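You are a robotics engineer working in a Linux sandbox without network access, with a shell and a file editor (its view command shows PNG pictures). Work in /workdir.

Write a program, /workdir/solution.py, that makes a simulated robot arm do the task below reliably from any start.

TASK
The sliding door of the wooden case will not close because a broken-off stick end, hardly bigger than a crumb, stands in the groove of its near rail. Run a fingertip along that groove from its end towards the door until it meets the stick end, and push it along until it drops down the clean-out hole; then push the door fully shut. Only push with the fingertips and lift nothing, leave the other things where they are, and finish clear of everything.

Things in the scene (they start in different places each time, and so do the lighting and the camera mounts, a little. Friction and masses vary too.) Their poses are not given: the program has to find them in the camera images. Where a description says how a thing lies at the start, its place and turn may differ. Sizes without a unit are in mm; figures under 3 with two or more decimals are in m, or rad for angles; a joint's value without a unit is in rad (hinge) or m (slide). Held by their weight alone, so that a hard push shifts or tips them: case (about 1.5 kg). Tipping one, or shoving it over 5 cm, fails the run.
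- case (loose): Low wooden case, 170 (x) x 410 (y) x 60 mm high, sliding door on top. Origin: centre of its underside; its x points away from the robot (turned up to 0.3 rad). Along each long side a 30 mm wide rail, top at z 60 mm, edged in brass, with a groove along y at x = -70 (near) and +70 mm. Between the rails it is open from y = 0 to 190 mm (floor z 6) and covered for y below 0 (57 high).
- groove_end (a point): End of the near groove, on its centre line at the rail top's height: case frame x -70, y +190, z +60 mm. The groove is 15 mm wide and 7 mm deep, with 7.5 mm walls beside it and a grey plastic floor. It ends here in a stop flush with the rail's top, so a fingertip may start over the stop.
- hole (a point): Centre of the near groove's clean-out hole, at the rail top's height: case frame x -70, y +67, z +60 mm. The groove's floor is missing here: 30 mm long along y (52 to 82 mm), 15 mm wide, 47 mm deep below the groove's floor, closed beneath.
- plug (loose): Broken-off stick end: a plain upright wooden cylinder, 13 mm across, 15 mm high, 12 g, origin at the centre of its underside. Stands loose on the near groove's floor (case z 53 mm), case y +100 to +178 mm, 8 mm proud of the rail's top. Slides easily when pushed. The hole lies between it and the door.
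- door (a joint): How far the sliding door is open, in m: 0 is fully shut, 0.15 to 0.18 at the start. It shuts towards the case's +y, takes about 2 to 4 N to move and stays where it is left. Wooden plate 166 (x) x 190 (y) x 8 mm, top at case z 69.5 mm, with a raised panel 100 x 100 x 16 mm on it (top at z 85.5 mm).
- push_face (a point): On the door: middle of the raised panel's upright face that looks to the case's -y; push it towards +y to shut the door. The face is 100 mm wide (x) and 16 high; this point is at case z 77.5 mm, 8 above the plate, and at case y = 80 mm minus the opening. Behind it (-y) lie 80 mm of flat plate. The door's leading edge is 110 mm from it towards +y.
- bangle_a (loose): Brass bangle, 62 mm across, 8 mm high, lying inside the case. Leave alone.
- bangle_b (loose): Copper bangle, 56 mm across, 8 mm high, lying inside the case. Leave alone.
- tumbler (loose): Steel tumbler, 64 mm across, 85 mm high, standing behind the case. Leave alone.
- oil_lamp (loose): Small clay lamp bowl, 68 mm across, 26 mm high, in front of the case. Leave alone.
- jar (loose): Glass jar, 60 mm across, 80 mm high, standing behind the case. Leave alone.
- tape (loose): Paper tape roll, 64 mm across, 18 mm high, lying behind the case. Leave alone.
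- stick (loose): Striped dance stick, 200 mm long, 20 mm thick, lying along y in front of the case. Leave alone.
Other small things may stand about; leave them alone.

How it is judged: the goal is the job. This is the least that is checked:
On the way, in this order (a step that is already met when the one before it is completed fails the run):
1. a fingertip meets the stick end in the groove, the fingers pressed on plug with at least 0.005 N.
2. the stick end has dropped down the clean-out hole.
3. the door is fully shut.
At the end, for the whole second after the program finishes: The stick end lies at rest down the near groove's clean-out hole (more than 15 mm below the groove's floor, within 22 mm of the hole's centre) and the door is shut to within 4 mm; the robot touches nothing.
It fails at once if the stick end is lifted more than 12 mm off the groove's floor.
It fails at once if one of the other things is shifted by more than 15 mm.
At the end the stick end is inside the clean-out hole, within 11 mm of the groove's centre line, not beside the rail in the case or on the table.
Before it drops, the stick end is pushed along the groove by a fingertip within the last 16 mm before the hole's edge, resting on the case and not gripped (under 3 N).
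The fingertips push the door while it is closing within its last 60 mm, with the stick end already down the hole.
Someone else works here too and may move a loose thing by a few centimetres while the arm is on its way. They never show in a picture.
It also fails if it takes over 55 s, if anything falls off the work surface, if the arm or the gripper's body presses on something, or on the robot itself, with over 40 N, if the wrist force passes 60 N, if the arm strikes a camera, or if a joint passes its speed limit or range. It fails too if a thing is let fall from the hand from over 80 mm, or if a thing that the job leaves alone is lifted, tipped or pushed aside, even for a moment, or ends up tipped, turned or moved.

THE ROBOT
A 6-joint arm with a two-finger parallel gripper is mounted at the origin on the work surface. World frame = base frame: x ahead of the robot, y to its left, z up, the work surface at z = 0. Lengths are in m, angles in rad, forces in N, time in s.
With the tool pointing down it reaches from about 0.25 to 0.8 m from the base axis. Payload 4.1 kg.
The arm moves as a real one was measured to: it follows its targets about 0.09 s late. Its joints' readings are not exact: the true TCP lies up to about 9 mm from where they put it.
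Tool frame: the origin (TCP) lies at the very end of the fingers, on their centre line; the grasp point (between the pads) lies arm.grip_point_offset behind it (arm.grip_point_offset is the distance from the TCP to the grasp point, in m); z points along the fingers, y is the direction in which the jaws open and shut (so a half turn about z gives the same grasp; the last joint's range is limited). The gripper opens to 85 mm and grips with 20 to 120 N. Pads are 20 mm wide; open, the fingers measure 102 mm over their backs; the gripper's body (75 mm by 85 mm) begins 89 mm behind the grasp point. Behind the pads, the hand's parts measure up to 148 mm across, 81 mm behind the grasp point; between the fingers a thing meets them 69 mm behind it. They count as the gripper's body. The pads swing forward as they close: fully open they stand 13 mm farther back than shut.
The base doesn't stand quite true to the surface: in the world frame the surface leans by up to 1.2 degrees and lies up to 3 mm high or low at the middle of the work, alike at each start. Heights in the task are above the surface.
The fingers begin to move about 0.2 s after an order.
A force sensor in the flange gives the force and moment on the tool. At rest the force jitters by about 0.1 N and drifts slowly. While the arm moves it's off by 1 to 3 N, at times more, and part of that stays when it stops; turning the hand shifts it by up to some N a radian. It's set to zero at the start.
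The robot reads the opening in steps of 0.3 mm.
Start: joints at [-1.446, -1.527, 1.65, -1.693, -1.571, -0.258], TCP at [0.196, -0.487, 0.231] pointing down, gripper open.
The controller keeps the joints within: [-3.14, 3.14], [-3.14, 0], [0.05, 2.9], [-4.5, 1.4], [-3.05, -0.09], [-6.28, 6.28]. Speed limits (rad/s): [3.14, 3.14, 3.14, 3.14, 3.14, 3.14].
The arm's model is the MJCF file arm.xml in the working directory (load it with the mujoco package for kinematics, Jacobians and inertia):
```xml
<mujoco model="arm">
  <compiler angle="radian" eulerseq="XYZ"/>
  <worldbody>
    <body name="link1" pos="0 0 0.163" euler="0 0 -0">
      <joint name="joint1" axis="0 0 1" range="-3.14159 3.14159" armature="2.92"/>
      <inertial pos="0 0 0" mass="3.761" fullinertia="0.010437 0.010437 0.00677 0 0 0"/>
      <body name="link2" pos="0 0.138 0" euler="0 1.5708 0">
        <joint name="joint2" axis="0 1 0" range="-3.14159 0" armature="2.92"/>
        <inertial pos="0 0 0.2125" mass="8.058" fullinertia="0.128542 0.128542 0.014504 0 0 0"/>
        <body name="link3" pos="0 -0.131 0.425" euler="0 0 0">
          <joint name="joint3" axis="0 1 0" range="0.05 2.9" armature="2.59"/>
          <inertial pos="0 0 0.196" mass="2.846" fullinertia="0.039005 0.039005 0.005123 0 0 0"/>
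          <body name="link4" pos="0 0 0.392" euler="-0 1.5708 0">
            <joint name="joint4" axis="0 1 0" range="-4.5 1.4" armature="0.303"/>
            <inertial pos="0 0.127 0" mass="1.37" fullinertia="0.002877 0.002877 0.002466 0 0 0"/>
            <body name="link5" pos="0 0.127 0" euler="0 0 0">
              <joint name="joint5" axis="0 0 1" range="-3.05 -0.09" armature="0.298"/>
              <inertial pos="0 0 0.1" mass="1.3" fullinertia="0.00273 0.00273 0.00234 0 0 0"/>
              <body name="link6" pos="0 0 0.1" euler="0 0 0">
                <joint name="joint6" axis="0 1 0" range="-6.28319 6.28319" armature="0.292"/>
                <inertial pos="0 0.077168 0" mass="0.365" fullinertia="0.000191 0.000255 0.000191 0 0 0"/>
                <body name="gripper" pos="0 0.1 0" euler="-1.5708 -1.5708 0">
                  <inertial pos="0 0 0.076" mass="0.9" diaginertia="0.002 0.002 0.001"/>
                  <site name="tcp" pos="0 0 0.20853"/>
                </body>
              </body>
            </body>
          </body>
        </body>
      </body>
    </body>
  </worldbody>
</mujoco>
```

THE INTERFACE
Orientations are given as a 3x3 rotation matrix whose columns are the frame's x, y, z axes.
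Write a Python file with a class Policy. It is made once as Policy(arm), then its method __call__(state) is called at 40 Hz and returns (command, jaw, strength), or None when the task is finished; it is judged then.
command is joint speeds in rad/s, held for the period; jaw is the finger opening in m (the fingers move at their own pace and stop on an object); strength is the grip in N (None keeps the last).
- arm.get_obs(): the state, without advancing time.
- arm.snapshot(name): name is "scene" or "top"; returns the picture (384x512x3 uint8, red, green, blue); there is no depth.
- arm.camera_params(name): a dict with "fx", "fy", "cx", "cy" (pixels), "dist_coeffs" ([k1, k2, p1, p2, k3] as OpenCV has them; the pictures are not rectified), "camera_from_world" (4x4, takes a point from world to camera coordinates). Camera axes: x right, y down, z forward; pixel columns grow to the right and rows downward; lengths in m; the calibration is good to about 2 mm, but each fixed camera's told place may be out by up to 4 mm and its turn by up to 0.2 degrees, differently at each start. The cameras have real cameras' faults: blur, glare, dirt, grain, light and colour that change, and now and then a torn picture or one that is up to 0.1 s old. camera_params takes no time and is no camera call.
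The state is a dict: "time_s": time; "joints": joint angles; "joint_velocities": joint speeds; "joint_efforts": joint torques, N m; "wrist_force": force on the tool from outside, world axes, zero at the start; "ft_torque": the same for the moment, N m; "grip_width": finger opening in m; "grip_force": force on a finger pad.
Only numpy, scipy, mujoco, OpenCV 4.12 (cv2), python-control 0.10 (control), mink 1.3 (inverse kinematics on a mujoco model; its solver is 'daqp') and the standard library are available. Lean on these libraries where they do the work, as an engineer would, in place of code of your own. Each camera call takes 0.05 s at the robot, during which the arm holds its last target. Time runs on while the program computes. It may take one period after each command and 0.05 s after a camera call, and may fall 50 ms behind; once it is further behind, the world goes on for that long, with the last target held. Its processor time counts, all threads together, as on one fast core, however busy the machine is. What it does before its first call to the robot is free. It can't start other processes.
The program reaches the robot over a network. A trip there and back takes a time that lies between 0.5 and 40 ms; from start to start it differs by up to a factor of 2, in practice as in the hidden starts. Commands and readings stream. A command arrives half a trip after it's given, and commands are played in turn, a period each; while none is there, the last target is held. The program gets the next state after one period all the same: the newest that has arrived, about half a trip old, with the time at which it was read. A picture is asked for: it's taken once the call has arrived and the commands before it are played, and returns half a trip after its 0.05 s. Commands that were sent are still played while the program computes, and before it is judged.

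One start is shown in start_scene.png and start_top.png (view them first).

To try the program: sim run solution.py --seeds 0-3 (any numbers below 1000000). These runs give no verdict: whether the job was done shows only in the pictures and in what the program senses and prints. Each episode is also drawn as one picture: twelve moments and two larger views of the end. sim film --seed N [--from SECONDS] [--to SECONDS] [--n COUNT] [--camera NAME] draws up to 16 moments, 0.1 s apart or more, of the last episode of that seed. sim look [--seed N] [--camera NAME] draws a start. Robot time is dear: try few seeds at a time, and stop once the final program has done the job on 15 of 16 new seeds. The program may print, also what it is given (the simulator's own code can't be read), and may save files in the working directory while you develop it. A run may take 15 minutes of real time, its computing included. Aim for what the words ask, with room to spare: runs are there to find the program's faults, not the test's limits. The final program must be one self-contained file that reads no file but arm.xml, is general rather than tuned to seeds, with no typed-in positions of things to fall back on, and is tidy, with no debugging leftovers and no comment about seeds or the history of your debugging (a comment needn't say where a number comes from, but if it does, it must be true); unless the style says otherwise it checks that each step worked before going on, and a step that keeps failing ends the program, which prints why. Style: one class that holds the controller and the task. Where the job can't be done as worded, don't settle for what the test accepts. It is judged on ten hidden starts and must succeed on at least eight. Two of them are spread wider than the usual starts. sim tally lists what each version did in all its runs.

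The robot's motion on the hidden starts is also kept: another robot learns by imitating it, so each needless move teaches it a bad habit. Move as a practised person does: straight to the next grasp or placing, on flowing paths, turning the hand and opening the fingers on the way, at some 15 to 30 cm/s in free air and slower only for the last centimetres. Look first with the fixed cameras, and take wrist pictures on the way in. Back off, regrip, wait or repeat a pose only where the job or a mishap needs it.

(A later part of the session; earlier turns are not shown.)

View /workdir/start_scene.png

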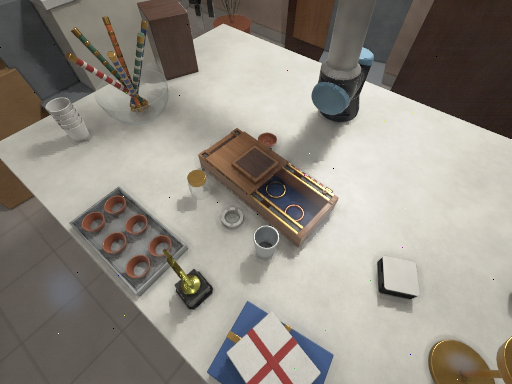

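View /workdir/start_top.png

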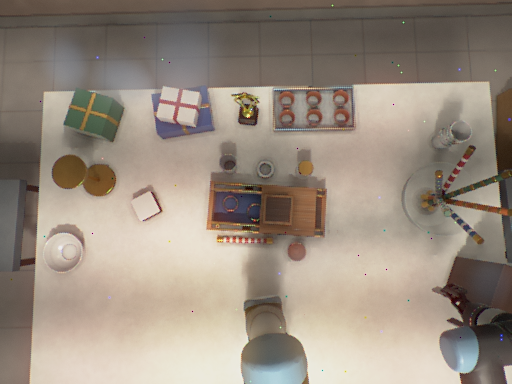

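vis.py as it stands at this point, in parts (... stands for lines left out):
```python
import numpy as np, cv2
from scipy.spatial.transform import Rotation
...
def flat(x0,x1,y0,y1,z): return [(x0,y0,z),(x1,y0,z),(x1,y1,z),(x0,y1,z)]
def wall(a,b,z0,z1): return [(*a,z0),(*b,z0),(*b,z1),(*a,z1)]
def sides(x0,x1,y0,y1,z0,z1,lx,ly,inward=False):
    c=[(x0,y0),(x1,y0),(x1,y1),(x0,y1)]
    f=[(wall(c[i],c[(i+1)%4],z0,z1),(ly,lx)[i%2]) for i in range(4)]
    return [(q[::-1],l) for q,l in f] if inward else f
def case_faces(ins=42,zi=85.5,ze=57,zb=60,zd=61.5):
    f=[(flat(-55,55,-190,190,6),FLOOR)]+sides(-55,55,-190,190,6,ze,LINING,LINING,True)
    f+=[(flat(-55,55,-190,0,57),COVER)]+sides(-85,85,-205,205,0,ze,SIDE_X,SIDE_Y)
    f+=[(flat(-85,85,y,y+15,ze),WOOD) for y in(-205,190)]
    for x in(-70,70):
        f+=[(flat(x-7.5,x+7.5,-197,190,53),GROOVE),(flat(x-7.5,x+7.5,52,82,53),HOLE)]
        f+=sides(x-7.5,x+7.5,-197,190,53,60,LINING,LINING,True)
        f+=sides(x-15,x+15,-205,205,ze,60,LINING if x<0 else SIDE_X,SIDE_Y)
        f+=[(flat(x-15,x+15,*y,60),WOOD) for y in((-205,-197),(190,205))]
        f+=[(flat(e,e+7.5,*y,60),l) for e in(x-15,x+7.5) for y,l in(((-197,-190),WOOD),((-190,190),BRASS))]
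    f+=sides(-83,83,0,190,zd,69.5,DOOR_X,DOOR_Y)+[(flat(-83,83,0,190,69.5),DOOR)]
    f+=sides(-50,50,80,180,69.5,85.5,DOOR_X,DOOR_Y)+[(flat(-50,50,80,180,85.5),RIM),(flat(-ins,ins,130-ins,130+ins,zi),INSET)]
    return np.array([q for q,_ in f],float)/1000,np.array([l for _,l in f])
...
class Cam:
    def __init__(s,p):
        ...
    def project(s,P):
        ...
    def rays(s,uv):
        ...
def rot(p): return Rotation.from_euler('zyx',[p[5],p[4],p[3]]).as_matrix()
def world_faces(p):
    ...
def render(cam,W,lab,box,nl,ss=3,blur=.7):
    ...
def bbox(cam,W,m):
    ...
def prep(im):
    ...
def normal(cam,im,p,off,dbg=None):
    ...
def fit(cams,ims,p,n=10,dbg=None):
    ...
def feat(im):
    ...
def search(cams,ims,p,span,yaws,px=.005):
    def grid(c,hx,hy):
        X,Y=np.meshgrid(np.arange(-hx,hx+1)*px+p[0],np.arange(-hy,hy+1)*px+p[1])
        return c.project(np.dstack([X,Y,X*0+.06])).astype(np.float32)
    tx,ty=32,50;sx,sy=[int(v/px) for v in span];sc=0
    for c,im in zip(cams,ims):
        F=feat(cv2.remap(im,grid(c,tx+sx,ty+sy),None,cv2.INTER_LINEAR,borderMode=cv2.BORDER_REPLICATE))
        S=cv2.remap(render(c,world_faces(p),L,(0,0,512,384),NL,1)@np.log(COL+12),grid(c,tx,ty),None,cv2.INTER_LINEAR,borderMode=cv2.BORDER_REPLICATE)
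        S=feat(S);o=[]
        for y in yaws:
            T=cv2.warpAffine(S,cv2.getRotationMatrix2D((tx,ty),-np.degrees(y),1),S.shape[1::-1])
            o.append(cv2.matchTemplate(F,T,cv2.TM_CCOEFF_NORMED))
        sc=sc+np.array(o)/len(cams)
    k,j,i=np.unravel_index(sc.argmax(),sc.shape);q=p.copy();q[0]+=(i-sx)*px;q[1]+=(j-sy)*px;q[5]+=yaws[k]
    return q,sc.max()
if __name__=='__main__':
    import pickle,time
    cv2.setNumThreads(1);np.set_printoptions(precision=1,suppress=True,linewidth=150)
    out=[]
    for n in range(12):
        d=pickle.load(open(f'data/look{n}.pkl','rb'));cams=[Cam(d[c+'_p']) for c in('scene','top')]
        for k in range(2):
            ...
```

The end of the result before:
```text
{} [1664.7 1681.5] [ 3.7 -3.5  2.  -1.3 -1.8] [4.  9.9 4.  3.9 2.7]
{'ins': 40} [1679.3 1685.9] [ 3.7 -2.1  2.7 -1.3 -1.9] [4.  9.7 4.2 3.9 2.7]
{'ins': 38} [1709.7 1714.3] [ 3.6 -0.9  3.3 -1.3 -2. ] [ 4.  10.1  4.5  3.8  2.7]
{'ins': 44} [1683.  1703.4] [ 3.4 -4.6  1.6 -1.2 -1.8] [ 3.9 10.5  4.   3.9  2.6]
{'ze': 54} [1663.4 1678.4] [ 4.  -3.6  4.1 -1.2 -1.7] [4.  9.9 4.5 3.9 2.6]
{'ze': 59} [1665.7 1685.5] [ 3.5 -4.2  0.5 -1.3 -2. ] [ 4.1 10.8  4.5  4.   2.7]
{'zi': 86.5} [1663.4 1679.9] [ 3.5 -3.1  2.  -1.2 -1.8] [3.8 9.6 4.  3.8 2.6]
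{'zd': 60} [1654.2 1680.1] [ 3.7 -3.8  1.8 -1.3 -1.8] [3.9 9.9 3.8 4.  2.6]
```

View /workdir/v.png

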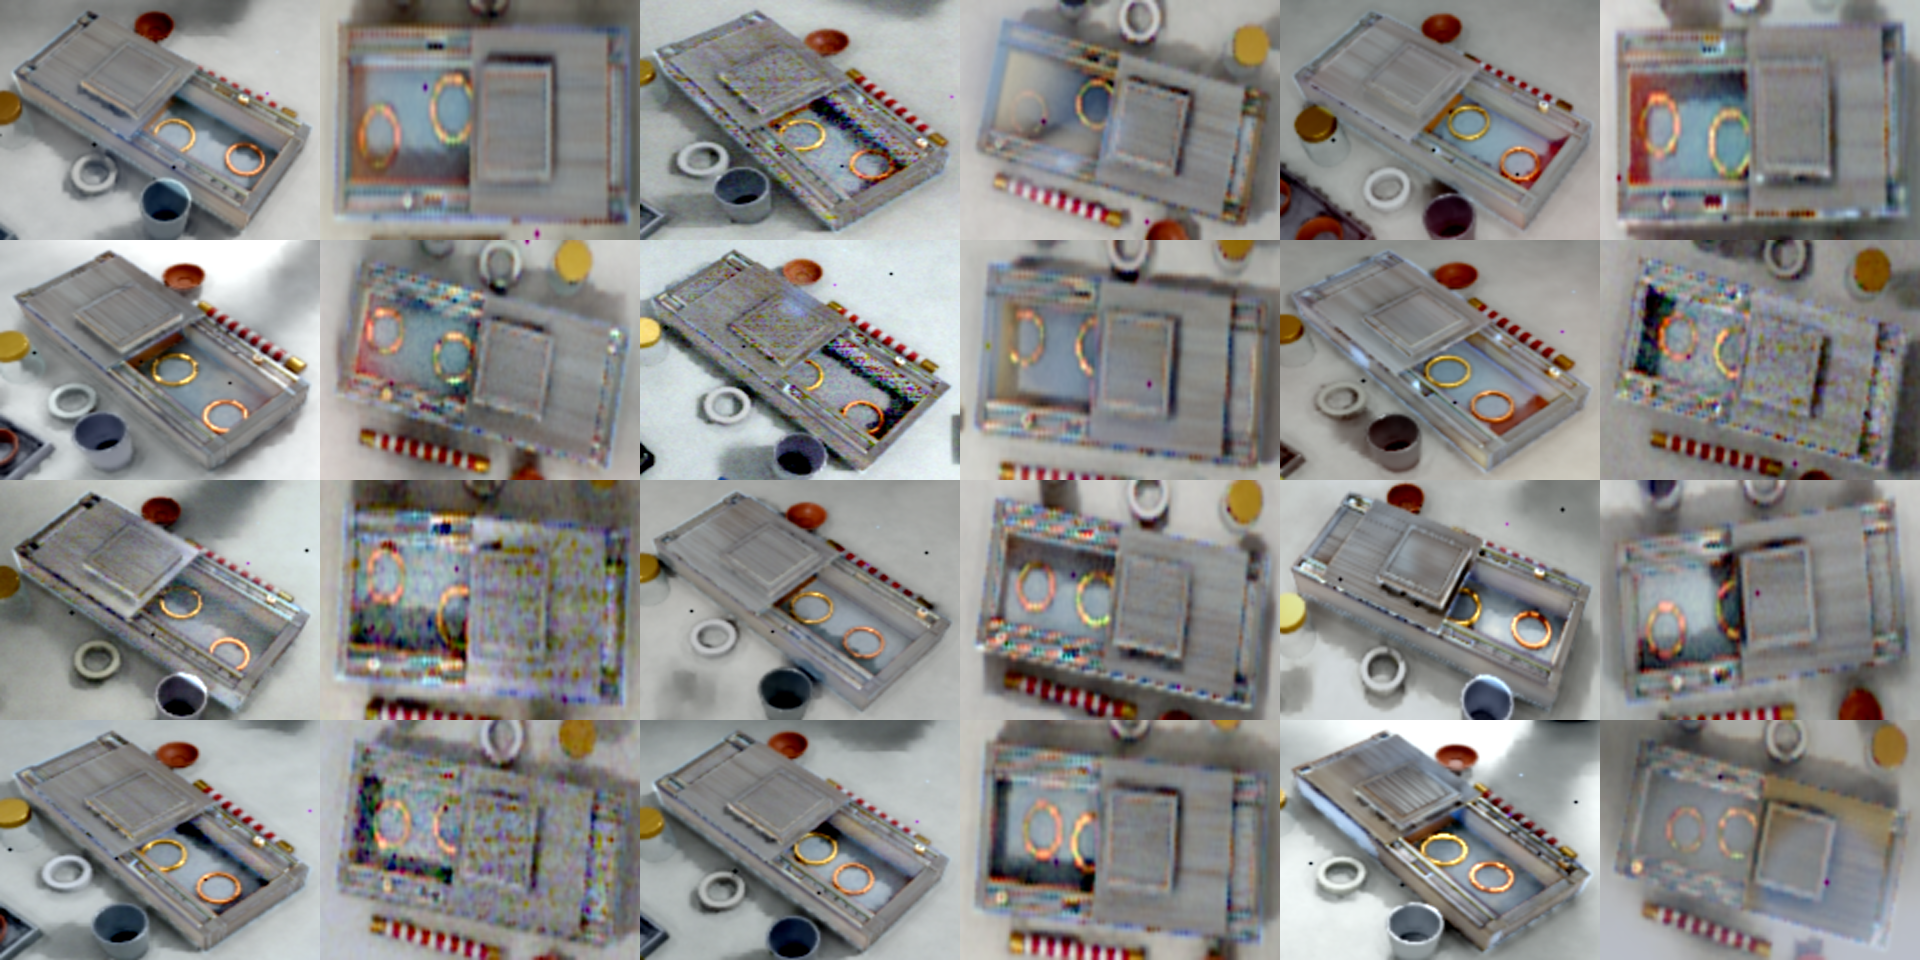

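```bash
cd /workdir; sed -i 's/ze=57,zb=60,zd=61.5/ze=56,zb=60,zd=60/' vis.py; python - <<'E'
s=open('vis.py').read();s=s[:s.index("if __name__")]
s+='''
import mujoco,pickle,os
DT=.025
class Policy:
    def __init__(s,arm):
        s.arm=arm;s.m=mujoco.MjModel.from_xml_path('arm.xml');s.d=mujoco.MjData(s.m);s.log=[];s.pics=[];s.tag='';s.g=s.run()
    def fk(s,q):
        s.d.qpos[:]=q;mujoco.mj_kinematics(s.m,s.d);mujoco.mj_comPos(s.m,s.d);return s.d.site_xpos[0].copy(),s.d.site_xmat[0].reshape(3,3).copy()
    def step(s,p,R):
        q=s.q.copy();J=np.zeros((6,6))
        for _ in range(2):
            a,b=s.fk(q);mujoco.mj_jacSite(s.m,s.d,J[:3],J[3:],0)
            q+=np.linalg.solve(J,np.r_[p-a,Rotation.from_matrix(R@b.T).as_rotvec()])
        v=(q-s.q)/DT;s.q=q;s.p=p;s.R=R;return v,0.,20
    def bez(s,pts,T,R=None):
        from math import comb
        P=np.array([s.p,*pts]);n=len(P)-1;R0=s.R;w=Rotation.from_matrix((R0 if R is None else R)@R0.T).as_rotvec();N=int(T/DT)
        for i in range(1,N+1):
            t=i/N;u=t**3*(10-15*t+6*t*t)
            yield s.step(sum(comb(n,k)*u**k*(1-u)**(n-k)*P[k] for k in range(n+1)),Rotation.from_rotvec(w*u).as_matrix()@R0)
    def wait(s,n):
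        for _ in range(n): yield s.step(s.p,s.R)
    def pic(s):
        s.pics.append((s.tag,s.st,[s.arm.snapshot(c) for c in('scene','top')]))
    def run(s):
        s.q=s.st['joints'].copy();s.p,s.R=s.fk(s.q);print(s.R.round(2))
        s.cp=[s.arm.camera_params(c) for c in('scene','top')];cams=[Cam(c) for c in s.cp];s.pic();ims=[prep(i) for i in s.pics[-1][2]]
        p,sc=search(cams[1:],ims[1:],np.array([.52,0,0,0,0,0,.165]),(.25,.3),np.arange(-.48,.5,.04));p,_=fit(cams,ims,p);s.case=p;print(p)
        p[2:5]=0;C=rot(p);W=lambda x,y,z:p[:3]+C@np.array([x,y,z])/1000
        R=C@np.diag([-1,1,-1.]);s.tag='go'
        yield from s.bez([W(-70,205,190),W(-70,205,85)],3.5,R);yield from s.wait(10);s.tag='hover';s.pic();yield from s.wait(3)
        s.tag='down';F=[]
        for i in range(200):
            yield s.step(s.p-[0,0,.012*DT],R);F.append(s.st['wrist_force'][2])
            if i>15 and F[-1]-np.median(F[-15:-3])>2.5:break
        z=s.fk(s.st['joints'])[0][2];print('touch',z,s.p);dz=z*1000-60
        s.tag='hold';yield from s.wait(4);s.tag='up'
        yield from s.bez([W(-70,205,63+dz)],.3);yield from s.wait(5);s.pic();s.tag='run'
        yield from s.bez([W(-70,78,63+dz)],3.);yield from s.wait(5);s.pic();s.tag='over'
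        yf=80-p[6]*1000
        yield from s.bez([W(-70,78,140),W(0,yf-35,160),W(0,yf-35,77+dz)],2.);yield from s.wait(5);s.pic();s.tag='push'
        yield from s.bez([W(0,55,77+dz)],3.);s.tag='creep';F=[]
        for i in range(100):
            yield s.step(s.p+C[:,1]*.012*DT,R);F.append(-s.st['wrist_force']@C[:,1])
            if i>20 and F[-1]-np.median(F[-15:-3])>2.5:break
        print(i,(s.p-p[:3])@C);s.tag='hold';yield from s.wait(6);s.pic();s.tag='out'
        yield from s.bez([W(0,45,80+dz),W(0,40,160)],1.);yield from s.wait(6);s.pic()
        n=len([f for f in os.listdir('data') if f.startswith('run')])
        pickle.dump(dict(log=s.log,pics=s.pics,cp=s.cp,case=s.case),open('data/run%d.pkl'%n,'wb'))
    def __call__(s,st):
        s.st=st;r=next(s.g,None);s.log.append((s.tag,st,s.q.copy(),s.p.copy(),s.fk(st['joints'])[0]));return r
'''
open('explore.py','w').write(s)
E
sim run explore.py --seeds 0 --film; ls pics
```

```text
seed 0: ran (20.11 s, 0.17 s of it while the program computed)
  peaks (forces smoothed over 0.04 s; joint_speed as a share of its limit): {'wrist_N': 14.49, 'joint_speed': 0.76}
  printed:
    [[ 0.37 -0.93 -0.  ]
     [-0.93 -0.37  0.  ]
     [-0.   -0.   -1.  ]]
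    [ 0.53113826 -0.04176376  0.00672341 -0.01371728 -0.02638038 -0.24717667
      0.16552641  0.00258488  0.00263359]
    touch 0.067389380840568 [0.51342259 0.17413241 0.0664    ]
    99 [1.66068287e-15 8.50000000e-02 8.43893808e-02]
seed 0 drawn, picture: /workdir/pics/film_13_0.png
1 run
film_13_0.png
look_1.png
look_2.png
```

View /workdir/pics/film_13_0.png

```bash
cd /workdir; python -c "import matplotlib" ; cat > t2.py <<'E'
import pickle,sys
from vis import *
np.set_printoptions(precision=2,suppress=True,linewidth=150)
d=pickle.load(open('data/run0.pkl','rb'));log=d['log'];cams=[Cam(c) for c in d['cp']];p=d['case'];C=rot(p)
for i,(tag,st,q,pc,pm) in enumerate(log):
    if tag in('hold','up','hover') or i%6==0 or (tag=='down' and log[i+6][0]!='down') or (tag=='creep' and i%2==0): print(i,tag,'%.3f'%st['time_s'],(pc-p[:3])@C*1000,(pm-p[:3])@C*1000,st['wrist_force']@C,'%.4f %.1f'%(st['grip_width'],st['grip_force']))
out=[]
import mujoco
m=mujoco.MjModel.from_xml_path('arm.xml');D=mujoco.MjData(m)
for tag,st,ims in d['pics'][1:]:
    D.qpos[:]=st['joints'];mujoco.mj_kinematics(m,D);P=D.site_xpos[0];r=[]
    for c,im in zip(cams,ims):
        uv=c.project(P);u,v=uv.astype(int)
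        a=cv2.resize(im[v-50:v+30,u-40:u+40,::-1],None,fx=8,fy=8,interpolation=cv2.INTER_CUBIC)
        cv2.circle(a,tuple(((uv-(u-40,v-50)+.5)*8).astype(int)),3,(0,255,0),-1);r.append(a)
    out.append(r[0])
cv2.imwrite('v.png',np.vstack([np.hstack(out[:3]),np.hstack(out[3:6])]))
E
python t2.py
```

View /workdir/v.png

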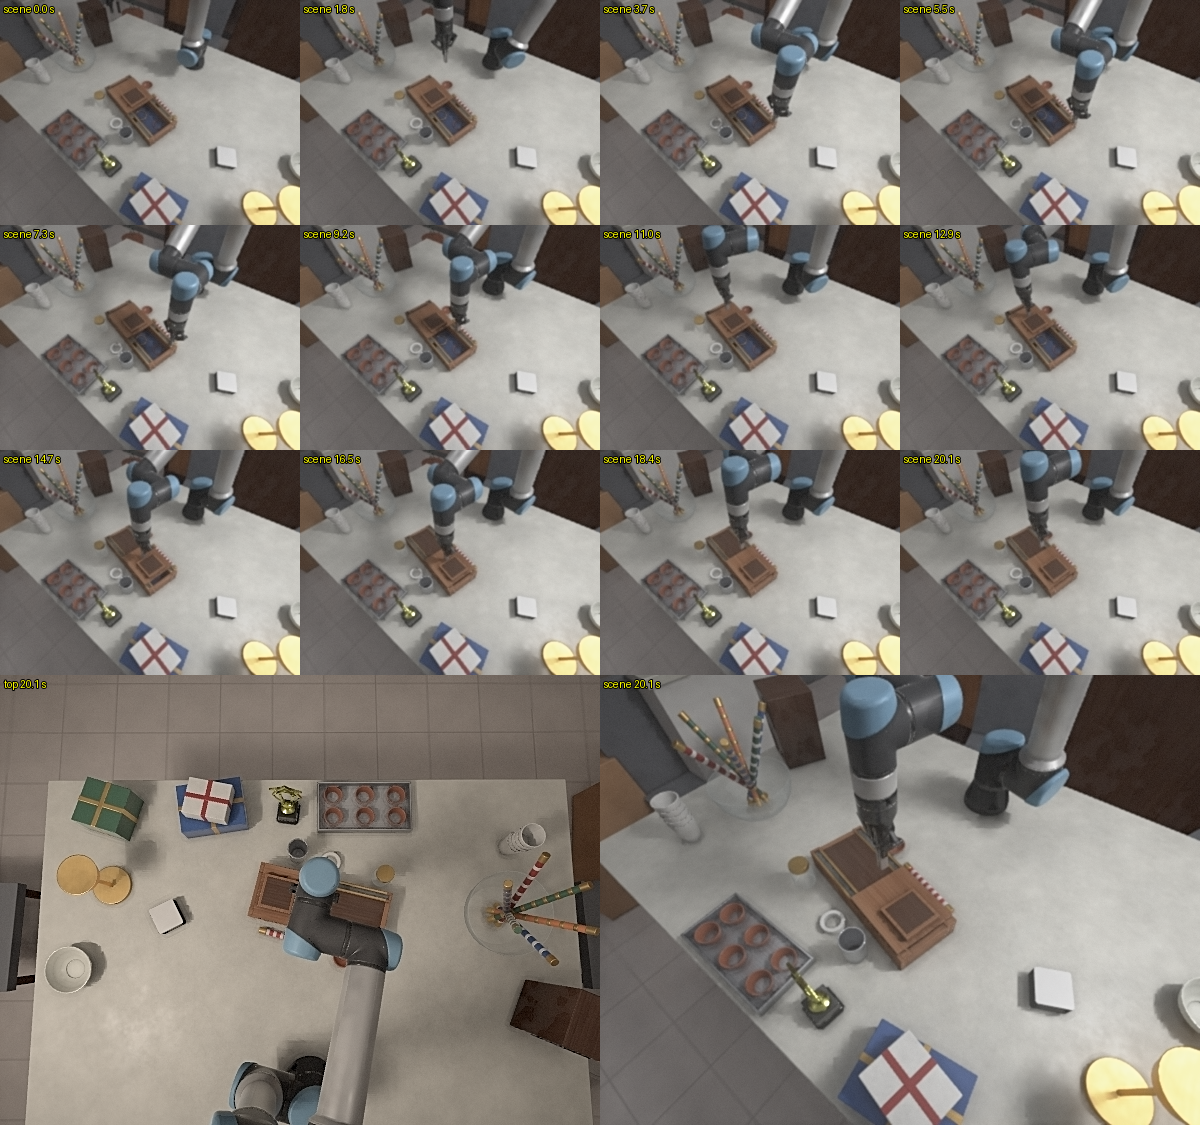

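```text
0 go 0.000 [-215.94 -513.67  231.15] [-215.94 -513.67  231.15] [0. 0. 0.] 0.0852 0.0
6 go 0.425 [-215.6  -512.01  231.06] [-215.88 -513.46  231.14] [-0.22 -0.29  0.27] 0.0852 0.0
12 go 0.575 [-213.92 -503.74  230.58] [-215.26 -510.14  230.86] [-0.88 -0.23 -1.15] 0.0719 0.0
18 go 0.725 [-210.11 -484.95  229.47] [-212.98 -499.01  230.22] [-0.67 -2.09 -0.34] 0.0496 0.0
24 go 0.875 [-203.72 -453.5   227.52] [-208.38 -476.57  228.87] [-0.13 -1.34 -0.73] 0.0270 0.0
30 go 1.025 [-194.68 -408.98  224.56] [-201.12 -441.23  226.68] [ 2.26  0.48 -0.03] 0.0043 0.0
36 go 1.175 [-183.23 -352.61  220.44] [-191.2  -393.09  223.45] [ 1.4  -2.04  0.09] 0.0000 0.0
42 go 1.325 [-169.89 -286.93  215.04] [-178.97 -333.76  219.  ] [ 0.08 -1.13 -0.53] 0.0000 0.0
48 go 1.475 [-155.37 -215.4   208.27] [-165.06 -266.16  213.23] [ 2.49 -0.55  0.59] 0.0000 0.0
54 go 1.625 [-140.46 -141.96  200.09] [-150.27 -193.89  206.06] [3.16 0.39 1.76] 0.0000 0.0
60 go 1.775 [-125.96  -70.56  190.55] [-135.4  -120.94  197.55] [ 2.95  0.07 -0.91] 0.0000 0.0
66 go 1.925 [-112.58   -4.66  179.8 ] [-121.32  -51.01  187.66] [ 6.76 -0.99 -0.  ] 0.0000 0.0
72 go 2.075 [-100.86   53.01  168.07] [-108.57   12.62  176.6 ] [ 5.77 -2.98 -0.51] 0.0000 0.0
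78 go 2.225 [-91.16 100.79 155.71] [-97.58  67.52 164.62] [ 5.35 -4.53  0.59] 0.0000 0.0
84 go 2.375 [-83.59 138.07 143.14] [-88.63 112.29 152.11] [ 5.43 -5.61 -0.05] 0.0000 0.0
90 go 2.525 [-78.07 165.25 130.85] [-81.78 146.61 139.53] [ 5.32 -6.69 -0.15] 0.0000 0.0
96 go 2.675 [-74.35 183.58 119.35] [-76.87 171.12 127.39] [ 6.98 -6.35 -0.63] 0.0000 0.0
102 go 2.825 [-72.07 194.8  109.12] [-73.63 187.25 116.22] [ 6.13 -7.24  0.2 ] 0.0000 0.0
108 go 2.975 [-70.84 200.88 100.53] [-71.69 196.84 106.43] [ 6.66 -8.61  0.05] 0.0000 0.0
114 go 3.125 [-70.27 203.68  93.87] [-70.69 201.85  98.39] [ 6.17 -8.85 -0.35] 0.0000 0.0
120 go 3.275 [-70.06 204.71  89.21] [-70.23 204.05  92.34] [ 6.08 -9.34  0.48] 0.0000 0.0
126 go 3.425 [-70.01 204.97  86.45] [-70.07 204.8   88.26] [ 5.46 -9.87  0.32] 0.0000 0.0
132 go 3.575 [-70.   205.    85.24] [-70.04 204.97  85.98] [ 5.6  -9.87 -0.03] 0.0000 0.0
138 go 3.725 [-70. 205.  85.] [-70.01 205.    85.12] [  5.27 -10.03  -0.01] 0.0000 0.0
144 go 3.875 [-70. 205.  85.] [-70.01 205.01  84.99] [ 5.74 -9.99 -0.07] 0.0000 0.0
150 hover 4.025 [-70. 205.  85.] [-70.01 205.01  84.99] [ 5.6  -9.92 -0.02] 0.0000 0.0
151 hover 4.150 [-70. 205.  85.] [-70.   205.    84.99] [ 5.27 -9.71  0.11] 0.0000 0.0
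152 hover 4.175 [-70. 205.  85.] [-70.   205.01  85.  ] [ 5.5  -9.83  0.05] 0.0000 0.0
156 down 4.275 [-70.  205.   83.8] [-69.98 205.02  84.85] [ 5.79 -9.89  0.43] 0.0000 0.0
162 down 4.425 [-70. 205.  82.] [-70.   205.01  83.27] [ 5.31 -9.88 -0.12] 0.0000 0.0
168 down 4.575 [-70.  205.   80.2] [-70.   205.    81.47] [ 5.64 -9.77 -0.04] 0.0000 0.0
174 down 4.725 [-70.  205.   78.4] [-70.   205.    79.67] [ 5.76 -9.72  0.18] 0.0000 0.0
180 down 4.875 [-70.  205.   76.6] [-70.   205.01  77.87] [  5.69 -10.13   0.06] 0.0000 0.0
186 down 5.025 [-70.  205.   74.8] [-70.   205.    76.07] [ 5.55 -9.81 -0.1 ] 0.0000 0.0
192 down 5.175 [-70. 205.  73.] [-70.   205.01  74.27] [  5.45 -10.54   0.11] 0.0000 0.0
198 down 5.325 [-70.  205.   71.2] [-70.01 205.    72.47] [ 5.71 -9.79 -0.21] 0.0000 0.0
204 down 5.475 [-70.  205.   69.4] [-70.   205.    70.67] [ 5.56 -9.92  0.32] 0.0000 0.0
209 down 5.600 [-70.  205.   67.9] [-70.   205.01  69.17] [  5.49 -10.07   0.19] 0.0000 0.0
210 down 5.625 [-70.  205.   67.6] [-70.   205.01  68.87] [ 5.35 -9.65  0.25] 0.0000 0.0
211 down 5.650 [-70.  205.   67.3] [-70.   205.    68.57] [ 5.28 -9.82  0.44] 0.0000 0.0
212 down 5.675 [-70. 205.  67.] [-70.   205.    68.27] [ 6.06 -9.75  0.44] 0.0000 0.0
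213 down 5.700 [-70.  205.   66.7] [-70.   205.01  67.97] [ 5.53 -9.96  0.25] 0.0000 0.0
214 down 5.725 [-70.  205.   66.4] [-70.   205.    67.67] [  6.12 -10.11   0.46] 0.0000 0.0
215 hold 5.750 [-70.  205.   66.4] [-69.98 205.01  67.39] [  3.3  -10.64   9.12] 0.0000 4.7
216 hold 5.775 [-70.  205.   66.4] [-69.88 205.05  67.32] [  2.34 -11.21  13.17] -0.0000 6.3
217 hold 5.800 [-70.  205.   66.4] [-69.75 205.11  67.3 ] [  1.99 -11.04  14.11] 0.0000 7.0
218 hold 5.825 [-70.  205.   66.4] [-69.66 205.13  67.28] [  1.87 -11.26  14.49] 0.0000 7.2
219 up 5.850 [-70.   205.    66.43] [-69.6  205.16  67.29] [  1.83 -11.18  14.39] 0.0000 7.2
220 up 5.875 [-70.   205.    66.58] [-69.57 205.16  67.29] [  1.84 -11.29  14.49] 0.0000 7.1
221 up 5.900 [-70.   205.    66.91] [-69.57 205.18  67.3 ] [  1.86 -11.13  14.14] 0.0000 7.0
222 up 5.925 [-70.   205.    67.42] [-69.57 205.17  67.31] [  2.48 -10.86  12.93] 0.0000 6.4
223 up 5.950 [-70.   205.    68.06] [-69.6  205.16  67.36] [  3.95 -10.56   9.53] 0.0000 4.7
224 up 5.975 [-70.   205.    68.73] [-69.65 205.13  67.44] [ 5.69 -9.96  4.55] 0.0000 2.2
225 up 6.000 [-70.   205.    69.37] [-69.7  205.11  67.59] [ 6.44 -9.29  0.43] 0.0000 0.1
226 up 6.025 [-70.   205.    69.88] [-69.89 205.05  67.79] [ 5.59 -9.49 -0.12] 0.0000 0.0
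227 up 6.050 [-70.   205.    70.21] [-69.99 205.    68.17] [ 5.54 -9.78 -0.22] 0.0000 0.0
228 up 6.075 [-70.   205.    70.36] [-70.02 204.99  68.66] [ 5.51 -9.41 -0.11] 0.0000 0.0
229 up 6.100 [-70.   205.    70.39] [-70.   205.01  69.18] [ 5.67 -9.17 -0.04] 0.0000 0.0
230 up 6.125 [-70.   205.    70.39] [-69.98 205.01  69.63] [ 5.55 -9.53 -0.22] 0.0000 0.0
231 up 6.150 [-70.   205.    70.39] [-69.95 205.02  69.98] [ 5.74 -9.66 -0.16] 0.0000 0.0
232 up 6.175 [-70.   205.    70.39] [-69.94 205.03  70.19] [ 5.61 -9.73 -0.03] 0.0000 0.0
233 up 6.200 [-70.   205.    70.39] [-69.94 205.03  70.31] [ 5.76 -9.62 -0.24] 0.0000 0.0
234 up 6.225 [-70.   205.    70.39] [-69.95 205.02  70.37] [ 5.66 -9.9  -0.62] 0.0000 0.0
240 run 6.475 [-70.   204.85  70.39] [-70.   204.99  70.38] [ 5.63 -9.36 -0.3 ] 0.0000 0.0
246 run 6.625 [-70.   203.91  70.39] [-69.99 204.64  70.38] [ 5.49 -9.63 -0.38] 0.0000 0.0
252 run 6.775 [-70.   201.62  70.39] [-70.   203.35  70.39] [ 5.6  -9.63 -0.48] 0.0000 0.0
258 run 6.925 [-70.   197.64  70.39] [-70.01 200.57  70.38] [ 5.11 -9.02  0.07] 0.0000 0.0
264 run 7.075 [-70.   191.85  70.39] [-70.01 196.07  70.38] [ 5.58 -9.24  0.09] 0.0000 0.0
270 run 7.225 [-70.   184.29  70.39] [-70.03 189.74  70.35] [ 5.68 -8.9  -0.33] 0.0000 0.0
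276 run 7.375 [-70.   175.13  70.39] [-70.   181.7   70.39] [ 6.19 -8.96 -0.27] 0.0000 0.0
282 run 7.525 [-70.   164.69  70.39] [-69.99 172.15  70.4 ] [ 5.82 -8.67 -0.26] 0.0000 0.0
288 run 7.675 [-70.   153.33  70.39] [-69.99 161.4   70.39] [ 4.96 -9.28 -0.36] -0.0000 0.0
294 run 7.825 [-70.   141.5   70.39] [-69.98 149.87  70.4 ] [ 5.77 -8.79 -0.53] -0.0000 0.0
300 run 7.975 [-70.   129.67  70.39] [-69.98 138.02  70.4 ] [ 5.14 -9.69 -0.35] -0.0000 0.0
306 run 8.125 [-70.   118.31  70.39] [-69.99 126.29  70.39] [ 5.07 -9.33  0.21] -0.0000 0.0
312 run 8.275 [-70.   107.87  70.39] [-69.98 115.18  70.4 ] [ 5.9  -9.19 -0.22] -0.0000 0.0
318 run 8.425 [-70.    98.71  70.39] [-69.97 105.09  70.4 ] [ 5.64 -9.69  0.17] -0.0000 0.0
324 run 8.575 [-70.    91.15  70.39] [-69.96  96.38  70.42] [ 5.81 -9.65 -0.89] 0.0000 0.0
330 run 8.725 [-70.    85.36  70.39] [-69.99  89.33  70.38] [ 6.28 -9.23  0.14] 0.0000 0.0
336 run 8.875 [-70.    81.38  70.39] [-69.99  84.08  70.4 ] [ 5.52 -9.57 -0.83] 0.0000 0.0
342 run 9.025 [-70.    79.09  70.39] [-70.    80.61  70.39] [ 5.54 -9.8   0.12] 0.0000 0.0
348 run 9.175 [-70.    78.15  70.39] [-69.99  78.75  70.39] [ 5.56 -9.58 -0.11] 0.0000 0.0
354 run 9.325 [-70.    78.    70.39] [-70.    78.09  70.39] [ 5.59 -9.35 -0.1 ] 0.0000 0.0
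360 over 9.475 [-70.    78.    70.39] [-70.    78.    70.39] [ 5.76 -9.26 -0.1 ] 0.0000 0.0
366 over 9.733 [-69.99  77.98  71.61] [-70.04  78.    70.52] [ 5.6  -9.4  -0.41] 0.0000 0.0
372 over 9.883 [-69.77  77.36  77.14] [-70.03  77.89  72.84] [ 5.56 -9.93 -0.85] 0.0000 0.0
378 over 10.033 [-68.37  73.39  88.09] [-69.59  76.58  79.98] [ 5.42 -8.22 -1.91] 0.0000 0.0
384 over 10.183 [-64.01  61.02 102.89] [-67.4   70.5   92.25] [ 5.01 -8.26 -1.02] 0.0000 0.0
390 over 10.333 [-55.23  36.1  117.98] [-61.68  54.61 107.47] [ 6.01 -8.89 -1.26] 0.0000 0.0
396 over 10.483 [-42.31  -0.54 129.01] [-51.44  26.01 121.69] [ 6.27 -8.93  0.27] 0.0000 0.0
402 over 10.633 [-27.69 -41.99 132.55] [-37.71 -12.64 130.66] [  7.39 -10.84   0.2 ] 0.0000 0.0
408 over 10.783 [-14.77 -78.62 127.6 ] [-23.38 -53.3  131.73] [  4.39 -11.52   0.38] 0.0000 0.0
414 over 10.933 [  -5.99 -103.54  116.19] [-11.69 -86.83 124.6 ] [  6.48 -11.16  -0.51] 0.0000 0.0
420 over 11.083 [  -1.63 -115.92  102.65] [  -4.39 -107.93  112.17] [  5.93 -10.83  -1.02] 0.0000 0.0
426 over 11.233 [  -0.23 -119.89   91.59] [  -1.13 -117.47   99.02] [ 5.18 -9.22  0.03] 0.0000 0.0
432 over 11.383 [  -0.01 -120.51   85.71] [  -0.21 -120.16   89.47] [  5.44 -10.19  -0.2 ] 0.0000 0.0
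438 over 11.533 [  -0.   -120.53   84.39] [  -0.08 -120.5    85.07] [ 5.53 -9.95  0.03] 0.0000 0.0
444 over 11.683 [   0.   -120.53   84.39] [  -0.02 -120.52   84.38] [ 5.72 -9.52  0.4 ] 0.0000 0.0
450 push 11.933 [  -0.   -120.32   84.39] [   0.   -120.49   84.38] [ 5.82 -9.67  0.18] 0.0000 0.0
456 push 12.083 [  -0.   -119.02   84.39] [   0.   -120.03   84.38] [ 5.75 -9.82  0.13] 0.0000 0.0
462 push 12.233 [  -0.   -115.86   84.39] [  -0.   -118.24   84.38] [ 5.63 -9.85  0.06] 0.0000 0.0
468 push 12.383 [   0.   -110.36   84.39] [   0.   -114.4    84.38] [ 5.18 -9.94 -0.22] 0.0000 0.0
474 push 12.533 [   0.   -102.36   84.39] [   0.01 -108.18   84.38] [ 5.37 -9.22  0.09] 0.0000 0.0
480 push 12.683 [ -0.   -91.9   84.39] [  0.01 -99.44  84.38] [  5.46 -10.89  -0.51] 0.0000 0.0
486 push 12.833 [  0.   -79.25  84.39] [  0.01 -88.52  84.39] [  5.18 -11.27   0.15] -0.0000 0.4
492 push 12.983 [ -0.   -64.81  84.39] [ -0.06 -75.39  84.33] [  5.21 -13.37  -0.76] -0.0000 1.2
498 push 13.133 [  0.   -49.11  84.39] [ -0.15 -60.54  84.27] [  4.28 -12.96  -0.77] -0.0000 1.2
504 push 13.283 [ -0.   -32.76  84.39] [ -0.25 -44.6   84.2 ] [  3.39 -12.97  -2.31] -0.0000 1.2
510 push 13.433 [  0.   -16.42  84.39] [ -0.29 -28.21  84.16] [  2.69 -12.35  -0.78] -0.0000 1.2
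516 push 13.583 [ 0.   -0.72 84.39] [ -0.3  -12.    84.15] [  3.6  -12.71  -1.61] -0.0000 1.2
522 push 13.733 [-0.   13.72 84.39] [-0.3   3.36 84.15] [  3.17 -12.28  -1.24] -0.0000 1.2
528 push 13.883 [-0.   26.38 84.39] [-0.3  17.32 84.15] [  2.86 -13.13  -1.75] -0.0000 1.1
534 push 14.033 [-0.   36.83 84.39] [-0.3  29.35 84.16] [  3.   -12.12  -1.03] -0.0000 1.1
540 push 14.183 [-0.   44.83 84.39] [-0.29 39.1  84.16] [  3.32 -12.12  -0.91] -0.0000 1.1
546 push 14.333 [-0.   50.33 84.39] [-0.3  46.38 84.16] [  3.66 -12.2   -0.95] -0.0000 1.0
552 push 14.483 [-0.   53.5  84.39] [-0.29 51.18 84.16] [  3.56 -12.15  -1.06] -0.0000 1.0
558 push 14.633 [-0.   54.8  84.39] [-0.29 53.76 84.16] [  3.79 -12.62  -1.43] -0.0000 1.0
564 push 14.783 [-0.   55.   84.39] [-0.28 54.67 84.17] [  3.55 -12.17  -1.25] -0.0000 1.0
566 creep 14.833 [-0.   55.6  84.39] [-0.28 54.75 84.17] [  3.44 -12.37  -1.44] -0.0000 1.0
568 creep 14.883 [ 0.   56.2  84.39] [-0.28 54.92 84.17] [  3.51 -12.77  -1.56] -0.0000 1.0
570 creep 14.933 [ 0.   56.8  84.39] [-0.29 55.36 84.16] [  3.69 -12.47  -1.45] -0.0000 1.0
572 creep 14.983 [ 0.   57.4  84.39] [-0.28 55.91 84.17] [  3.28 -12.26  -1.5 ] -0.0000 1.0
574 creep 15.033 [ 0.   58.   84.39] [-0.28 56.5  84.17] [  3.64 -12.5   -1.22] -0.0000 1.0
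576 creep 15.083 [ 0.   58.6  84.39] [-0.29 57.1  84.16] [  3.14 -12.03  -1.05] -0.0000 1.0
578 creep 15.133 [ 0.   59.2  84.39] [-0.29 57.69 84.17] [  2.99 -12.29  -1.06] -0.0000 1.0
580 creep 15.183 [ 0.   59.8  84.39] [-0.29 58.3  84.16] [  3.27 -12.12  -1.09] -0.0000 1.0
582 creep 15.233 [ 0.   60.4  84.39] [-0.29 58.9  84.16] [  3.79 -12.57  -1.24] -0.0000 1.0
584 creep 15.283 [ 0.   61.   84.39] [-0.29 59.5  84.16] [  3.67 -12.22  -1.15] -0.0000 1.0
586 creep 15.333 [ 0.   61.6  84.39] [-0.28 60.1  84.17] [  3.5  -12.27  -1.34] -0.0000 1.0
588 creep 15.383 [ 0.   62.2  84.39] [-0.28 60.7  84.17] [  3.52 -12.76  -1.23] -0.0000 1.0
590 creep 15.433 [ 0.   62.8  84.39] [-0.28 61.3  84.17] [  3.79 -12.4   -1.25] -0.0000 1.0
592 creep 15.483 [ 0.   63.4  84.39] [-0.28 61.9  84.17] [  3.14 -12.42  -0.95] -0.0000 1.0
594 creep 15.533 [ 0.   64.   84.39] [-0.29 62.49 84.17] [  3.35 -12.64  -1.31] -0.0000 1.0
596 creep 15.583 [ 0.   64.6  84.39] [-0.28 63.11 84.17] [  3.81 -12.78  -1.25] -0.0000 1.0
598 creep 15.633 [ 0.   65.2  84.39] [-0.29 63.7  84.16] [  4.03 -12.35  -1.26] -0.0000 1.0
600 creep 15.683 [ 0.   65.8  84.39] [-0.29 64.3  84.16] [  4.37 -12.11  -1.32] -0.0000 1.0
602 creep 15.733 [ 0.   66.4  84.39] [-0.29 64.9  84.16] [  4.15 -11.94  -0.99] -0.0000 1.0
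604 creep 15.783 [ 0.   67.   84.39] [-0.29 65.49 84.16] [  4.02 -11.86  -1.26] -0.0000 1.0
606 creep 15.833 [ 0.   67.6  84.39] [-0.28 66.1  84.17] [  3.69 -11.97  -1.12] -0.0000 1.0
608 creep 15.883 [ 0.   68.2  84.39] [-0.29 66.7  84.16] [  3.86 -12.09  -1.3 ] -0.0000 1.0
610 creep 15.933 [ 0.   68.8  84.39] [-0.3  67.3  84.16] [  3.63 -11.91  -1.22] -0.0000 1.0
612 creep 15.983 [ 0.   69.4  84.39] [-0.28 67.89 84.17] [  3.57 -11.87  -1.19] -0.0000 1.0
614 creep 16.033 [ 0.   70.   84.39] [-0.29 68.5  84.16] [  3.95 -12.21  -0.87] -0.0000 1.0
616 creep 16.083 [ 0.   70.6  84.39] [-0.29 69.1  84.17] [  3.85 -12.34  -1.21] -0.0000 1.0
618 creep 16.133 [ 0.   71.2  84.39] [-0.29 69.7  84.16] [  3.46 -12.22  -1.24] -0.0000 1.0
620 creep 16.183 [ 0.   71.8  84.39] [-0.29 70.31 84.16] [  3.47 -12.44  -1.05] -0.0000 1.0
622 creep 16.233 [ 0.   72.4  84.39] [-0.29 70.9  84.16] [  3.77 -12.19  -1.18] -0.0000 1.0
624 creep 16.283 [ 0.   73.   84.39] [-0.28 71.5  84.17] [  3.38 -12.37  -1.2 ] -0.0000 1.0
626 creep 16.333 [ 0.   73.6  84.39] [-0.29 72.1  84.17] [  3.43 -12.35  -0.87] -0.0000 1.0
628 creep 16.383 [ 0.   74.2  84.39] [-0.29 72.7  84.16] [  3.18 -12.63  -0.88] -0.0000 1.0
630 creep 16.433 [ 0.   74.8  84.39] [-0.29 73.3  84.16] [  3.19 -13.04  -0.94] -0.0000 1.0
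632 creep 16.483 [ 0.   75.4  84.39] [-0.29 73.9  84.17] [  3.85 -12.3   -1.32] -0.0000 1.0
634 creep 16.533 [ 0.   76.   84.39] [-0.28 74.5  84.17] [  3.33 -12.18  -0.92] -0.0000 1.0
636 creep 16.583 [ 0.   76.6  84.39] [-0.29 75.1  84.17] [  3.67 -12.2   -1.12] -0.0000 1.0
638 creep 16.633 [ 0.   77.2  84.39] [-0.28 75.7  84.17] [  3.54 -12.19  -1.15] -0.0000 1.0
640 creep 16.683 [ 0.   77.8  84.39] [-0.28 76.3  84.17] [  3.04 -12.12  -1.25] -0.0000 1.0
642 creep 16.733 [ 0.   78.4  84.39] [-0.29 76.9  84.16] [  3.48 -11.77  -0.92] -0.0000 1.0
644 creep 16.783 [ 0.   79.   84.39] [-0.28 77.49 84.17] [  3.39 -12.28  -1.17] -0.0000 1.0
646 creep 16.833 [ 0.   79.6  84.39] [-0.24 78.   84.17] [  5.05 -13.35  -2.04] -0.0000 1.6
648 creep 16.883 [ 0.   80.2  84.39] [-0.16 78.57 84.19] [  6.02 -13.32  -2.3 ] -0.0000 1.5
650 creep 16.933 [ 0.   80.8  84.39] [-0.13 79.15 84.18] [  6.13 -13.55  -2.48] -0.0000 1.5
652 creep 16.983 [ 0.   81.4  84.39] [-0.11 79.75 84.18] [  5.97 -13.27  -2.21] -0.0000 1.5
654 creep 17.033 [ 0.   82.   84.39] [-0.11 80.35 84.18] [  5.61 -13.53  -1.9 ] -0.0000 1.5
656 creep 17.083 [ 0.   82.6  84.39] [-0.11 80.95 84.18] [  5.86 -13.38  -1.79] -0.0000 1.5
658 creep 17.133 [ 0.   83.2  84.39] [-0.11 81.55 84.18] [  5.62 -13.16  -1.84] -0.0000 1.5
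660 creep 17.183 [ 0.   83.8  84.39] [-0.12 82.14 84.17] [  5.36 -13.24  -2.42] -0.0000 1.5
662 creep 17.233 [ 0.   84.4  84.39] [-0.12 82.75 84.17] [  5.76 -13.64  -2.31] -0.0000 1.5
664 creep 17.283 [ 0.   85.   84.39] [-0.12 83.35 84.17] [  5.61 -13.16  -2.46] -0.0000 1.5
665 hold 17.308 [ 0.   85.   84.39] [-0.12 83.65 84.17] [  5.26 -13.46  -2.71] -0.0000 1.5
666 hold 17.333 [ 0.   85.   84.39] [-0.11 83.95 84.18] [  5.67 -13.31  -2.75] -0.0000 1.5
667 hold 17.358 [ 0.   85.   84.39] [-0.12 84.21 84.17] [  5.52 -13.36  -2.64] -0.0000 1.4
668 hold 17.383 [ 0.   85.   84.39] [-0.12 84.41 84.18] [  5.93 -13.13  -2.69] -0.0000 1.4
669 hold 17.408 [ 0.   85.   84.39] [-0.13 84.53 84.17] [  5.93 -13.14  -2.86] -0.0000 1.4
670 hold 17.433 [ 0.   85.   84.39] [-0.12 84.58 84.17] [  5.77 -13.49  -2.78] -0.0000 1.5
672 out 17.583 [ 0.   84.91 84.4 ] [-0.12 84.62 84.18] [  5.55 -13.61  -2.45] -0.0000 1.5
678 out 17.733 [ 0.   80.48 84.97] [-0.05 84.04 84.35] [ 5.38 -9.66 -0.58] -0.0000 0.0
684 out 17.883 [ 0.   68.12 89.65] [-0.08 77.24 85.78] [ 5.92 -8.41 -0.88] 0.0000 0.0
690 out 18.033 [  0.    53.75 104.79] [-0.16 63.72 93.14] [ 5.09 -9.63 -1.02] 0.0000 0.0
696 out 18.183 [  0.    44.29 129.7 ] [ -0.1   50.52 111.68] [  5.1  -11.37  -2.09] 0.0000 0.0
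702 out 18.333 [ -0.    40.7  151.82] [  0.13  42.93 136.96] [  6.13 -10.1    0.84] 0.0000 0.0
708 out 18.483 [ -0.    40.01 159.83] [  0.26  40.41 155.3 ] [  5.77 -10.35  -0.5 ] 0.0000 0.0
714 out 18.633 [ -0.  40. 160.] [  0.13  40.01 159.97] [ 5.67 -9.66 -0.97] 0.0000 0.0
```

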